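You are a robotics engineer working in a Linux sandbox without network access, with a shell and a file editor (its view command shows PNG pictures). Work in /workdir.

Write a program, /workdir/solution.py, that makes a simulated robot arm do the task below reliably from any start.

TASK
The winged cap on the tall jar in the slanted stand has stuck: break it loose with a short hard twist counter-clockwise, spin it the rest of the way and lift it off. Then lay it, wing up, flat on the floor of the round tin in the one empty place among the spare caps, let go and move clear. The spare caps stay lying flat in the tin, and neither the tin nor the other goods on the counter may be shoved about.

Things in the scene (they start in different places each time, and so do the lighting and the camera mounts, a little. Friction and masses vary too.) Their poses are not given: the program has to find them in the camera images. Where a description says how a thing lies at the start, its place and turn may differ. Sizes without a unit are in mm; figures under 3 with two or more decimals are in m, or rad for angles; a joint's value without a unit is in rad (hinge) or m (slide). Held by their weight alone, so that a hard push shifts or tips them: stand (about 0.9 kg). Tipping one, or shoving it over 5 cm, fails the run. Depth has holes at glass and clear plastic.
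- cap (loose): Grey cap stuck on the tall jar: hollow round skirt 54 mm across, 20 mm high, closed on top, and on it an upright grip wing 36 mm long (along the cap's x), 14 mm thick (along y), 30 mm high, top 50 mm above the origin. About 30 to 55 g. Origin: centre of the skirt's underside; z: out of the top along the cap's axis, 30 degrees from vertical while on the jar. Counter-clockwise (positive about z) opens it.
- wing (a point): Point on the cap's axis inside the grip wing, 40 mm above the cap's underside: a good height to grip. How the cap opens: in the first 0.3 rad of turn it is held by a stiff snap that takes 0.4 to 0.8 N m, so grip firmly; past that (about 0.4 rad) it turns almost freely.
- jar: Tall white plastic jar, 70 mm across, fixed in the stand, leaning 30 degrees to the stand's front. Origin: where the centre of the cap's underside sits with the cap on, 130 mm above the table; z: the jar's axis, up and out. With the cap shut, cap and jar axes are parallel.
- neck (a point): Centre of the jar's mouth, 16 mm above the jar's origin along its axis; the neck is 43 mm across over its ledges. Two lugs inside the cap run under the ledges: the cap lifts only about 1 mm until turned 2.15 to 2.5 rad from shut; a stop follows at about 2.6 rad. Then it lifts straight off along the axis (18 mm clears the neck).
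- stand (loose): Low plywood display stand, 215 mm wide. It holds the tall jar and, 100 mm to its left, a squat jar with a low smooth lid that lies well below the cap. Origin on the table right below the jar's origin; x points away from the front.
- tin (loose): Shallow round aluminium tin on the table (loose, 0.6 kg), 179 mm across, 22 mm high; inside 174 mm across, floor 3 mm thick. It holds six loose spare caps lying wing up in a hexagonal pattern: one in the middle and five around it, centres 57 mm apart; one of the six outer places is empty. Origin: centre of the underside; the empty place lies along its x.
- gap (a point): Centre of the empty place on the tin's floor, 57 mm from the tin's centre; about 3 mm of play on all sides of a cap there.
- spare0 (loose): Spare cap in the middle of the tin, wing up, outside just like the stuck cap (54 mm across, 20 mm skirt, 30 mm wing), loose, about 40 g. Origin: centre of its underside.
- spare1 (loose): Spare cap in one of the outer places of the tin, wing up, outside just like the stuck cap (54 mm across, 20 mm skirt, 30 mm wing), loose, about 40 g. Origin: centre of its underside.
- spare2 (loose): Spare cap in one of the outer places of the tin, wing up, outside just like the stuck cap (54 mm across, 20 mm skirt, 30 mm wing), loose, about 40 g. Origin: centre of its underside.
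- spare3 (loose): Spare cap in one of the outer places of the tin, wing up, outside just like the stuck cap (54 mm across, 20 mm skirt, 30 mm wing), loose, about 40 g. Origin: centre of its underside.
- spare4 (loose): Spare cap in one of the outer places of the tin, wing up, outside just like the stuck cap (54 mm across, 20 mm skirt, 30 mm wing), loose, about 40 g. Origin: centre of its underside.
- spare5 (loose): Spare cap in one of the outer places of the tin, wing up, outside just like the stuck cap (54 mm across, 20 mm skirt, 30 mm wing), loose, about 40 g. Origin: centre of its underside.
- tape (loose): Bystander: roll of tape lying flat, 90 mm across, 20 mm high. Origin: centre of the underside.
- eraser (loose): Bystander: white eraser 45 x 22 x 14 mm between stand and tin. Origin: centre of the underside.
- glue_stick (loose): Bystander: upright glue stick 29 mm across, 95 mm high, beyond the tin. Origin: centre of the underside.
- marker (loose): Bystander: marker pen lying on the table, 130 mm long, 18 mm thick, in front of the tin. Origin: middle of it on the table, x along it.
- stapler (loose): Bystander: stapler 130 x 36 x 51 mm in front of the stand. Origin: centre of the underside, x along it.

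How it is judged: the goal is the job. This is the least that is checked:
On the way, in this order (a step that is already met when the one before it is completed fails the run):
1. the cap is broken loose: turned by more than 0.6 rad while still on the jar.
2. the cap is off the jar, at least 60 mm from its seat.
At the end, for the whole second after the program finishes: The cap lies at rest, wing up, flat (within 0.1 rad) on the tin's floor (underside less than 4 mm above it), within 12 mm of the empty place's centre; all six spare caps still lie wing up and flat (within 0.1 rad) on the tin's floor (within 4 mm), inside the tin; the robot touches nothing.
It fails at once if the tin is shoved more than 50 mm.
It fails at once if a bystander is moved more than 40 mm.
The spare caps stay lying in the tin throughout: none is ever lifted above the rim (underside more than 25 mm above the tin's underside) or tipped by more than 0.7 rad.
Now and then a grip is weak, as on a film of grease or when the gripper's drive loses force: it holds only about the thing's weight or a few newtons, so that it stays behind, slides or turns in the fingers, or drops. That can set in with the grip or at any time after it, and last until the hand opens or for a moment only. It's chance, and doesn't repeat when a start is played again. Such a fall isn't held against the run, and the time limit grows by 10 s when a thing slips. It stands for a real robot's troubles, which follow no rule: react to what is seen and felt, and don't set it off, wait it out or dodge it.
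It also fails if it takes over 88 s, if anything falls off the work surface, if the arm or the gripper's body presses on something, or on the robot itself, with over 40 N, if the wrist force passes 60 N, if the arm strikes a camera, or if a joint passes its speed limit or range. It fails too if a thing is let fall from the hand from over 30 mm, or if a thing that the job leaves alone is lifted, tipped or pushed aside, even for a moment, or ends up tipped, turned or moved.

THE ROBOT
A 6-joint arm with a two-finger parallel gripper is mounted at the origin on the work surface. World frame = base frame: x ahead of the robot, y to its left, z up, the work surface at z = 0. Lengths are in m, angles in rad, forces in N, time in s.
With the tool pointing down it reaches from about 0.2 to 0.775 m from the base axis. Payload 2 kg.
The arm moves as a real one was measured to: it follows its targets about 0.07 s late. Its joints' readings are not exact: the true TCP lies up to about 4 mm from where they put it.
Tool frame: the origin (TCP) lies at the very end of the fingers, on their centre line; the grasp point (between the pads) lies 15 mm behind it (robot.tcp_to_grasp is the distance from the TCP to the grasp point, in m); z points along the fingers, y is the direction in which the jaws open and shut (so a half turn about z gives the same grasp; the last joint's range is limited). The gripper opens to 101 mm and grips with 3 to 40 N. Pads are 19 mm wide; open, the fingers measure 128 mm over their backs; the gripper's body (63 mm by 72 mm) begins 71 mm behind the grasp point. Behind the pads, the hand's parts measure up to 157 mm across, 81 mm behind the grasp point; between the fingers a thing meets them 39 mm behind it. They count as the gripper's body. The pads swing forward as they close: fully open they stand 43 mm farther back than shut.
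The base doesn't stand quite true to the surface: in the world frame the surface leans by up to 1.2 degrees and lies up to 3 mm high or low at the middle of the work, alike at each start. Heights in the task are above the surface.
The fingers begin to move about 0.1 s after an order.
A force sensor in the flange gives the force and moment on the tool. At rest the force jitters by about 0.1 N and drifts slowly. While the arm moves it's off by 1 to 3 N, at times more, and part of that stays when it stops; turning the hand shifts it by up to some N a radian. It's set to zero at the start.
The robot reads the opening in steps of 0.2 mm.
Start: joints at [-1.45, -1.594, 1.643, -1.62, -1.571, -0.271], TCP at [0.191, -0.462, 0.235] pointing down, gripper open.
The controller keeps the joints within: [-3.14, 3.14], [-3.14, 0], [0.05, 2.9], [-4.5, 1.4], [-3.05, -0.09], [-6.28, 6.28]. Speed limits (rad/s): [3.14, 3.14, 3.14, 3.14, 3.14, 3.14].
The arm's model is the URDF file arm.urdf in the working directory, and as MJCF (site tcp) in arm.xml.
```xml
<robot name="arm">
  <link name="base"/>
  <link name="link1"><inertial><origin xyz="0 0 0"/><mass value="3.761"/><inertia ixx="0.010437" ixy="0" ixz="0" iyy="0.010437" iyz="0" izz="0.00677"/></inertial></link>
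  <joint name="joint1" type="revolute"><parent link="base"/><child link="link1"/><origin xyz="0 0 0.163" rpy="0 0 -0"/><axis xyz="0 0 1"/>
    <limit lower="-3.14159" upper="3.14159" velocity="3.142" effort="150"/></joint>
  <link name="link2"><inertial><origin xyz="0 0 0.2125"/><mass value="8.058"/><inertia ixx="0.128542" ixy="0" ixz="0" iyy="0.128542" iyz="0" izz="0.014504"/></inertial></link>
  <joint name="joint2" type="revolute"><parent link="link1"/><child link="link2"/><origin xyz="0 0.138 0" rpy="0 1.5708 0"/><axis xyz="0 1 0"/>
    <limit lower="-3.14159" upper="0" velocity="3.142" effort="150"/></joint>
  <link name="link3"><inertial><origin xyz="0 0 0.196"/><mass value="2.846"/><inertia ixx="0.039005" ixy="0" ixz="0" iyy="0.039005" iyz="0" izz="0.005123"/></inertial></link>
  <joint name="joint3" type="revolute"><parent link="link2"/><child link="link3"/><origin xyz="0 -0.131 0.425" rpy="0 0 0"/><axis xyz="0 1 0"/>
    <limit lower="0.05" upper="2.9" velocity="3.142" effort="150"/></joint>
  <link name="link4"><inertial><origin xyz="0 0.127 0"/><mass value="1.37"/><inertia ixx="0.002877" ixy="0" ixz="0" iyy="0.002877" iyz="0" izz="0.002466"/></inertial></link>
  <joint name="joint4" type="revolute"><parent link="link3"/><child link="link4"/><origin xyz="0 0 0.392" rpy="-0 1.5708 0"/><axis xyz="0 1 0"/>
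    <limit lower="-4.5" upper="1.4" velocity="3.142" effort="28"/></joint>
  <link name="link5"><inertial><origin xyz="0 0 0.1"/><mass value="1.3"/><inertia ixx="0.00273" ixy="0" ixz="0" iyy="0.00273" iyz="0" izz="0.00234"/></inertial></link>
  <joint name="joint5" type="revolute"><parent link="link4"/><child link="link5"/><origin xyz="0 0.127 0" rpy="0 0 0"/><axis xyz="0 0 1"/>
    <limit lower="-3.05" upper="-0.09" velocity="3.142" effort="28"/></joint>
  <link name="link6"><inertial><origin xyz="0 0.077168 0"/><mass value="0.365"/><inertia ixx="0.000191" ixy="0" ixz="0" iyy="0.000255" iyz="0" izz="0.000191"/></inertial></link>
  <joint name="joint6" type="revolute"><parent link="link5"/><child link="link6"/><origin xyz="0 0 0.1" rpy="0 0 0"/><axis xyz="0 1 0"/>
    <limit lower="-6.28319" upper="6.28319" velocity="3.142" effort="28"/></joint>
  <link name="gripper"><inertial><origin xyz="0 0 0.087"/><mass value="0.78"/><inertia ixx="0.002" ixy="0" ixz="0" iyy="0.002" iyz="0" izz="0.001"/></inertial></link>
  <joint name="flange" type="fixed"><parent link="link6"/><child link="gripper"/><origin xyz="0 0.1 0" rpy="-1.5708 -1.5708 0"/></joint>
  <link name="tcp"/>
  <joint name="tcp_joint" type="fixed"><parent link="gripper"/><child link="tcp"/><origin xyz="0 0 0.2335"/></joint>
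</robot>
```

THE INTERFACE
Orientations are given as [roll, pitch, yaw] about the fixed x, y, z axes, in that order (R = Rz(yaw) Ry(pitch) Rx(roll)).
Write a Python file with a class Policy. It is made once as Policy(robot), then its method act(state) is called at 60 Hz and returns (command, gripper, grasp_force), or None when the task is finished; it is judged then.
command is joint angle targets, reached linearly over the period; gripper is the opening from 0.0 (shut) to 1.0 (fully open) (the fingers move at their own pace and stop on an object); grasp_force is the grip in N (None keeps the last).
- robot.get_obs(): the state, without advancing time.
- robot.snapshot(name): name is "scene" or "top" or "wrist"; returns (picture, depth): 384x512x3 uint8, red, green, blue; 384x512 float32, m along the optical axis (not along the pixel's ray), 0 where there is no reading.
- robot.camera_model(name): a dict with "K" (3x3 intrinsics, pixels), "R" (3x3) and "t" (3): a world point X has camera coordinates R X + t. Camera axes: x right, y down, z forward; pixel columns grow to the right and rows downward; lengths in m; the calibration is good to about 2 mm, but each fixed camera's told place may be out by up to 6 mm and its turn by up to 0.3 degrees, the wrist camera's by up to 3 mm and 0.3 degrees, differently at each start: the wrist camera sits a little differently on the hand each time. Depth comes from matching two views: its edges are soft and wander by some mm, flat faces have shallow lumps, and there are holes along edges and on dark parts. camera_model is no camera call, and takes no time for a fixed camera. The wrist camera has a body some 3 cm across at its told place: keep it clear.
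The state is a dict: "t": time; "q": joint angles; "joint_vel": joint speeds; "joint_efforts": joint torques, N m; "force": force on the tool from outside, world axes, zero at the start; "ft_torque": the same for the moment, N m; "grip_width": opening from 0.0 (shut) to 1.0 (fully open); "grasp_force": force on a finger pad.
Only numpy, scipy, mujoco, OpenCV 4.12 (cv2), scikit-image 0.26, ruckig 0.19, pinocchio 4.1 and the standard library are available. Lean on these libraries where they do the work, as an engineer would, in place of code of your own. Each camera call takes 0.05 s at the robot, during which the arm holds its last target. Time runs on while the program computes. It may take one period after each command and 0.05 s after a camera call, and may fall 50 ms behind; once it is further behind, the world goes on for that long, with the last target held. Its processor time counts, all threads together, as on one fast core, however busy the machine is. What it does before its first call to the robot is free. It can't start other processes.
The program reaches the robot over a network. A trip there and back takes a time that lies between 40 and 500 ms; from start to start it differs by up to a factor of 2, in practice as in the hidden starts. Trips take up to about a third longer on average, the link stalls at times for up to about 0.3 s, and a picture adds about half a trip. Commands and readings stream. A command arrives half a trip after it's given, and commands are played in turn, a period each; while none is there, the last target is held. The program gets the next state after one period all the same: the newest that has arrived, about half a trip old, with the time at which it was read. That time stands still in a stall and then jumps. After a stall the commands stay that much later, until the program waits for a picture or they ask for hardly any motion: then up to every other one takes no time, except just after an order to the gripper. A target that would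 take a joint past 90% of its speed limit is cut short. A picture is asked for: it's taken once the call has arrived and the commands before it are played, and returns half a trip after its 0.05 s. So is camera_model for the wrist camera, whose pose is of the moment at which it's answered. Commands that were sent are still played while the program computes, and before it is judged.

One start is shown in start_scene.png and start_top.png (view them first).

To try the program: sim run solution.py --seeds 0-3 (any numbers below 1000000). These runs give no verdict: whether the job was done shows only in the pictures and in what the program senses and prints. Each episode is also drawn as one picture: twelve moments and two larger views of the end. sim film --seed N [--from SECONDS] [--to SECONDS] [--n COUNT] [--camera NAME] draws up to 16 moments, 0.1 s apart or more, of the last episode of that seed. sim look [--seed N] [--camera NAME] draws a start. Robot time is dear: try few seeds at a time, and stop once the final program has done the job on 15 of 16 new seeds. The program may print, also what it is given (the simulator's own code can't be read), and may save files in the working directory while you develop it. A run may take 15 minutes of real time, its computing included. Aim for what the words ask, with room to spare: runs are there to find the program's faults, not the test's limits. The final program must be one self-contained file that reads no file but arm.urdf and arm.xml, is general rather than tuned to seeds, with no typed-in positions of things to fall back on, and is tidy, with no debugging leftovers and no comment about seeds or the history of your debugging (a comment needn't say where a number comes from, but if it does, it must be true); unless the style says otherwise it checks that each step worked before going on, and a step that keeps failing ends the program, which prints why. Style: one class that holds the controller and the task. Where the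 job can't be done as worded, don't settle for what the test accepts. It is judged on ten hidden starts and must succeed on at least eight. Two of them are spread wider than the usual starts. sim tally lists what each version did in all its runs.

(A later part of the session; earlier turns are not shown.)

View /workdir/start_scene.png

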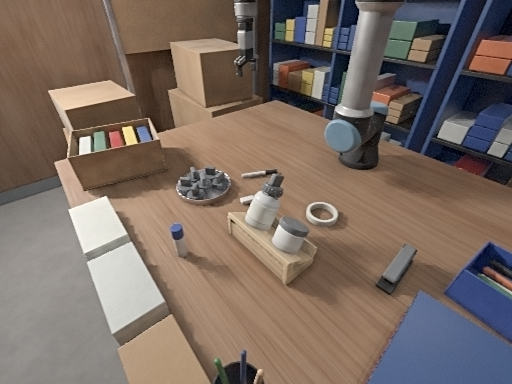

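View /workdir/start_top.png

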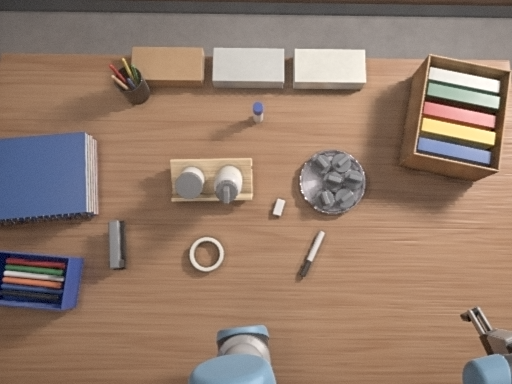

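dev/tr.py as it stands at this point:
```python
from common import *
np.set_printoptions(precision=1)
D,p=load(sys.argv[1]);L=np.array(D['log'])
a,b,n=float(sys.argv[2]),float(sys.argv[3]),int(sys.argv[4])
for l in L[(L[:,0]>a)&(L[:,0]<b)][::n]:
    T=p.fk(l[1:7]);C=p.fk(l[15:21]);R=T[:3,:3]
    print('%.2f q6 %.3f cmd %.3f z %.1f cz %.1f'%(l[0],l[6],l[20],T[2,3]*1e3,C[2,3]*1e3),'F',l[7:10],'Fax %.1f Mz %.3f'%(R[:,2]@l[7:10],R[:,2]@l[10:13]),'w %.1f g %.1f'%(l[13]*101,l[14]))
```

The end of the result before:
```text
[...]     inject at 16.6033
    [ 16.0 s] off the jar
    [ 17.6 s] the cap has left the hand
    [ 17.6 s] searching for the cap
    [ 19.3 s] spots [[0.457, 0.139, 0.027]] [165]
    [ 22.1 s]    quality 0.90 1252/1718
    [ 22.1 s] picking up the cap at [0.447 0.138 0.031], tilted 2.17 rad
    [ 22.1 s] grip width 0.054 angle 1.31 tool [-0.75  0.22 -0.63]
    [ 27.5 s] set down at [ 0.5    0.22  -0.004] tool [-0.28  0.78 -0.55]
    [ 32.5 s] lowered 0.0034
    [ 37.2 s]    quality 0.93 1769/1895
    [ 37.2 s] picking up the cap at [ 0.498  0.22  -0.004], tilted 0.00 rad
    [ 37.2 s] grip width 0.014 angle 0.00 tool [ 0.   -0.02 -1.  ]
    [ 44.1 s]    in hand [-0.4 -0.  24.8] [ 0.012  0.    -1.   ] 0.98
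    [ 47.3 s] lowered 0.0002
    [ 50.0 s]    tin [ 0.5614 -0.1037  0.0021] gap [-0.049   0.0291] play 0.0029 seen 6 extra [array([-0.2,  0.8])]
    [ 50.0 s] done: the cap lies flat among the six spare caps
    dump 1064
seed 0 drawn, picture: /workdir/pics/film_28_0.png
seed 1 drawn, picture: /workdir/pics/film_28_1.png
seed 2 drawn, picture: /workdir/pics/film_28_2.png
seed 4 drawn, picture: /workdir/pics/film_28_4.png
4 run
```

```bash
cd /workdir; python - <<'E'
import pickle,cv2,numpy as np
D=pickle.load(open('d/r_1186.pkl','rb'))
for t,x in D['say']:
    if 7<t<27: print(round(t,1),x)
ims=[s[2][0] for s in D['snaps'] if 11<s[1]<38 and s[0]=='wrist']
ims=ims[:3]+ims[4:6]+ims[-1:]
cv2.imwrite('d/a.png',np.vstack([np.hstack(ims[:3]),np.hstack(ims[3:])])[...,::-1])
E
python dev/tr.py 1186 11.2 19.8 7
```

View /workdir/d/a.png

```text
7.8    quality 0.96 1253/1695
7.8    stand yaw -0.221 lean 0.524 [0.6177 0.037  0.134 ]
7.8 camera offset [-3.5  1.2  0. ] shut [0.0105 0.0001]
11.3 bearing [-5.6  1.2 20.1] [-0.6 -0.2 -3.4]
12.6    quality 0.98 1172/1721
12.6    stand yaw -0.199 lean 0.534 [0.6152 0.0361 0.1317]
12.6 broken loose -0.098
15.5    quality 0.98 963/1566
15.5    stand yaw -0.232 lean 0.519 [0.6121 0.0376 0.1355]
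15.5 opened [2.7004e+00 1.2000e-03]
15.5 the lugs still hold: turning further
17.2    quality 0.97 1174/1755
17.2    stand yaw -0.149 lean 0.522 [0.6127 0.0375 0.1347]
17.2 opened [2.5995e+00 5.0000e-04]
17.2 the lugs still hold: turning further
18.8    quality 0.98 981/1504
18.8    stand yaw -0.094 lean 0.523 [0.6129 0.0377 0.1347]
18.8 opened [2.6942e+00 6.0000e-04]
18.8 the lugs still hold: turning further
19.6 the cap does not lift: letting go to try again
21.9    quality 0.96 1159/1548
21.9    stand yaw -0.015 lean 0.519 [0.6143 0.0376 0.1317]
25.5    quality 0.98 989/1571
25.5    stand yaw -0.018 lean 0.525 [0.6148 0.0379 0.1322]
25.5 opened [2.6345 0.0058]
26.1 off the jar
11.21 q6 3.173 cmd 3.173 z 153.8 cz 150.6 F [-11.    0.2  22. ] Fax -24.4 Mz -0.033 w 12.7 g 37.4
11.32 q6 3.173 cmd 3.170 z 153.8 cz 150.5 F [-11.    0.4  22.5] Fax -24.8 Mz -0.023 w 12.7 g 37.4
11.43 q6 3.173 cmd 3.081 z 153.7 cz 150.5 F [-11.    0.9  23. ] Fax -25.4 Mz -0.025 w 12.7 g 37.4
11.55 q6 3.146 cmd 2.875 z 153.7 cz 150.5 F [-14.4   2.4  24.4] Fax -28.4 Mz 0.207 w 12.7 g 38.9
11.68 q6 2.992 cmd 2.670 z 153.1 cz 150.5 F [-6.5 -2.4 13.7] Fax -14.7 Mz 0.820 w 12.7 g 45.8
11.78 q6 2.791 cmd 2.581 z 153.0 cz 150.5 F [-4.4 -6.8 16. ] Fax -15.1 Mz 0.231 w 12.7 g 37.4
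11.91 q6 2.620 cmd 2.567 z 153.3 cz 150.7 F [-3.4 -6.8 16.6] Fax -15.2 Mz -0.064 w 12.7 g 35.9
12.03 q6 2.579 cmd 2.469 z 153.3 cz 152.6 F [-2.6 -5.  15.9] Fax -14.4 Mz -0.121 w 12.7 g 35.8
12.13 q6 2.534 cmd 2.383 z 153.5 cz 154.3 F [-1.8 -3.4  8.1] Fax -7.5 Mz -0.014 w 12.7 g 35.1
12.26 q6 2.421 cmd 2.378 z 153.9 cz 154.3 F [-1.1 -2.7 -0.8] Fax 0.5 Mz -0.020 w 12.7 g 34.1
12.38 q6 2.381 cmd 2.378 z 154.5 cz 154.3 F [-0.5 -1.9 -0.3] Fax 0.2 Mz 0.012 w 12.7 g 34.1
12.68 q6 2.378 cmd 2.376 z 154.5 cz 154.3 F [-0.8 -2.4  0. ] Fax -0.2 Mz -0.008 w 12.7 g 34.1
12.80 q6 2.378 cmd 2.355 z 154.5 cz 154.3 F [-0.5 -2.3 -0.1] Fax 0.1 Mz 0.002 w 12.7 g 34.1
12.91 q6 2.370 cmd 2.298 z 154.5 cz 154.3 F [-0.7 -2.6 -0.3] Fax 0.2 Mz 0.002 w 12.7 g 34.1
13.03 q6 2.336 cmd 2.195 z 154.4 cz 154.3 F [-0.6 -1.9 -0.1] Fax 0.0 Mz 0.020 w 12.7 g 34.1
13.15 q6 2.254 cmd 2.046 z 154.4 cz 154.3 F [-0.3 -2.4  0.4] Fax -0.2 Mz -0.000 w 12.7 g 34.1
13.26 q6 2.141 cmd 1.858 z 154.5 cz 154.3 F [-1.  -1.1  0.3] Fax -0.6 Mz -0.003 w 12.7 g 34.1
13.38 q6 1.963 cmd 1.641 z 154.5 cz 154.3 F [-0.7 -3.  -0.6] Fax 0.6 Mz -0.013 w 12.7 g 34.1
13.50 q6 1.762 cmd 1.410 z 154.4 cz 154.3 F [ 0.2 -1.9  0. ] Fax 0.3 Mz 0.003 w 12.7 g 34.1
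13.62 q6 1.537 cmd 1.180 z 154.4 cz 154.3 F [ 1.3 -1.6  0.1] Fax 0.8 Mz 0.030 w 12.7 g 34.1
13.73 q6 1.306 cmd 0.967 z 154.4 cz 154.3 F [ 0.7 -1.4 -0.4] Fax 0.9 Mz 0.015 w 12.7 g 34.1
13.85 q6 1.082 cmd 0.784 z 154.4 cz 154.3 F [ 0.6 -2.   0.5] Fax 0.1 Mz 0.022 w 12.7 g 34.2
13.97 q6 0.882 cmd 0.641 z 154.5 cz 154.3 F [ 0.2 -0.6  1. ] Fax -0.7 Mz 0.044 w 12.7 g 34.2
14.08 q6 0.717 cmd 0.545 z 154.5 cz 154.3 F [ 1.3 -0.8  0.8] Fax 0.0 Mz 0.020 w 12.7 g 34.2
14.20 q6 0.595 cmd 0.493 z 154.5 cz 154.3 F [ 0.3 -0.2  0.9] Fax -0.6 Mz 0.030 w 12.7 g 34.2
14.32 q6 0.519 cmd 0.477 z 154.6 cz 154.3 F [1.3 0.9 1.7] Fax -0.9 Mz 0.058 w 12.7 g 34.3
14.43 q6 0.484 cmd 0.476 z 154.7 cz 154.3 F [ 0.5 -0.7  1.4] Fax -0.9 Mz 0.059 w 12.7 g 34.4
14.54 q6 0.477 cmd 0.476 z 154.7 cz 154.3 F [ 0.6 -0.6  1.5] Fax -0.9 Mz 0.122 w 12.7 g 34.7
14.67 q6 0.476 cmd 0.476 z 154.7 cz 155.2 F [ 1.3 -0.   1.9] Fax -1.0 Mz 0.127 w 12.7 g 34.7
14.78 q6 0.476 cmd 0.476 z 154.8 cz 156.4 F [ 0.6 -0.2 -0.4] Fax 0.7 Mz 0.120 w 12.7 g 34.4
14.90 q6 0.476 cmd 0.476 z 155.4 cz 157.5 F [ 1.3 -0.3 -3.8] Fax 3.9 Mz 0.122 w 12.7 g 34.4
15.02 q6 0.476 cmd 0.476 z 156.1 cz 158.7 F [-1.1  0.2 -5.5] Fax 4.2 Mz 0.141 w 12.7 g 34.6
15.12 q6 0.476 cmd 0.476 z 156.8 cz 159.0 F [-0.4  0.9 -6.9] Fax 5.7 Mz 0.138 w 12.7 g 34.6
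15.24 q6 0.476 cmd 0.476 z 157.8 cz 159.0 F [ 0.2  0.6 -6.9] Fax 6.0 Mz 0.096 w 12.7 g 34.6
15.57 q6 0.476 cmd 0.476 z 157.8 cz 158.4 F [ 0.5  1.2 -6.9] Fax 6.1 Mz 0.109 w 12.7 g 34.6
15.68 q6 0.476 cmd 0.476 z 157.7 cz 155.7 F [ 0.1 -0.  -5.8] Fax 5.1 Mz 0.098 w 12.7 g 34.8
15.80 q6 0.476 cmd 0.476 z 156.2 cz 154.3 F [-2.3  0.7 -4. ] Fax 2.3 Mz 0.096 w 12.7 g 35.1
15.92 q6 0.476 cmd 0.452 z 154.9 cz 154.3 F [-5.7  1.8  7.1] Fax -9.2 Mz 0.070 w 12.7 g 36.4
16.03 q6 0.466 cmd 0.424 z 154.9 cz 154.3 F [-5.9  0.7  7.5] Fax -9.5 Mz 0.170 w 12.7 g 36.8
16.14 q6 0.441 cmd 0.396 z 154.8 cz 154.3 F [-3.6  0.5  4.9] Fax -6.0 Mz 0.376 w 12.7 g 38.1
16.27 q6 0.412 cmd 0.396 z 154.8 cz 154.3 F [ 0.9 -0.9  1.6] Fax -0.8 Mz 0.546 w 12.7 g 40.0
16.37 q6 0.398 cmd 0.396 z 154.8 cz 154.7 F [ 0.5 -0.1  2.4] Fax -1.8 Mz 0.561 w 12.7 g 40.1
16.49 q6 0.396 cmd 0.396 z 154.8 cz 155.9 F [0.7 0.  2. ] Fax -1.4 Mz 0.559 w 12.7 g 40.1
16.61 q6 0.396 cmd 0.396 z 155.1 cz 157.0 F [ 0.7  0.9 -2. ] Fax 1.9 Mz 0.378 w 12.7 g 37.3
16.73 q6 0.396 cmd 0.396 z 155.6 cz 157.5 F [ 0.5 -0.3 -6.4] Fax 5.8 Mz 0.262 w 12.7 g 35.9
16.79 q6 0.396 cmd 0.396 z 155.9 cz 157.5 F [ 0.6 -0.2 -6.9] Fax 6.3 Mz 0.230 w 12.7 g 35.5
17.23 q6 0.396 cmd 0.396 z 156.4 cz 157.2 F [ 0.3 -0.1 -6.7] Fax 5.9 Mz 0.205 w 12.7 g 35.3
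17.36 q6 0.396 cmd 0.396 z 156.4 cz 155.5 F [-0.3 -0.2 -5.8] Fax 4.9 Mz 0.208 w 12.7 g 35.3
17.48 q6 0.396 cmd 0.396 z 155.6 cz 154.4 F [-3.7 -0.3 -1.4] Fax -0.5 Mz 0.205 w 12.7 g 36.4
17.59 q6 0.396 cmd 0.376 z 155.2 cz 154.3 F [-5.2 -0.2  8.1] Fax -9.5 Mz 0.155 w 12.7 g 37.1
17.71 q6 0.389 cmd 0.348 z 155.1 cz 154.3 F [-5.7 -0.5  8.5] Fax -10.1 Mz 0.237 w 12.7 g 37.6
17.82 q6 0.363 cmd 0.324 z 155.1 cz 154.3 F [-2.9  0.2  6.1] Fax -6.7 Mz 0.489 w 12.7 g 39.6
17.94 q6 0.336 cmd 0.324 z 155.1 cz 154.3 F [ 0.2 -0.9  3.3] Fax -2.6 Mz 0.660 w 12.7 g 41.7
18.06 q6 0.325 cmd 0.324 z 155.0 cz 154.8 F [ 0.8 -0.3  3.8] Fax -2.8 Mz 0.682 w 12.7 g 42.1
18.17 q6 0.324 cmd 0.324 z 155.0 cz 156.0 F [ 1.5 -0.5  3.5] Fax -2.2 Mz 0.671 w 12.7 g 42.1
18.28 q6 0.324 cmd 0.324 z 155.2 cz 157.2 F [ 2.3  0.7 -2.3] Fax 3.0 Mz 0.512 w 12.7 g 39.3
18.41 q6 0.324 cmd 0.324 z 155.9 cz 157.5 F [ 1.   1.4 -4.5] Fax 4.2 Mz 0.420 w 12.7 g 37.7
18.52 q6 0.325 cmd 0.324 z 156.7 cz 157.5 F [ 0.6  1.3 -5.6] Fax 5.0 Mz 0.351 w 12.7 g 36.9
18.83 q6 0.325 cmd 0.324 z 156.7 cz 157.1 F [ 0.9  0.9 -5.2] Fax 4.8 Mz 0.371 w 12.7 g 36.9
18.95 q6 0.324 cmd 0.324 z 156.6 cz 155.3 F [-0.   0.9 -4.6] Fax 3.9 Mz 0.360 w 12.7 g 37.0
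18.97 q6 0.324 cmd 0.324 z 156.6 cz 154.4 F [-0.4  0.7 -4.1] Fax 3.2 Mz 0.362 w 12.7 g 37.1
19.18 q6 0.324 cmd 0.300 z 155.5 cz 154.4 F [-2.  -0.2 -1.1] Fax 0.1 Mz 0.345 w 12.7 g 37.5
19.30 q6 0.324 cmd 0.272 z 155.3 cz 154.3 F [-4.5  0.5  6.2] Fax -7.6 Mz 0.324 w 12.7 g 38.2
19.42 q6 0.319 cmd 0.244 z 155.2 cz 154.3 F [-5.1 -0.3  7.7] Fax -9.1 Mz 0.391 w 12.7 g 39.1
19.52 q6 0.297 cmd 0.216 z 155.2 cz 154.3 F [-2.7 -0.4  6.3] Fax -6.8 Mz 0.624 w 12.7 g 41.9
19.64 q6 0.268 cmd 0.216 z 155.2 cz 154.3 F [ 0.4 -0.5  3.8] Fax -3.0 Mz 0.839 w 12.7 g 44.8
19.76 q6 0.240 cmd 0.216 z 155.2 cz 154.3 F [ 2.  -0.6  3.9] Fax -2.3 Mz 0.931 w 12.7 g 47.1
```

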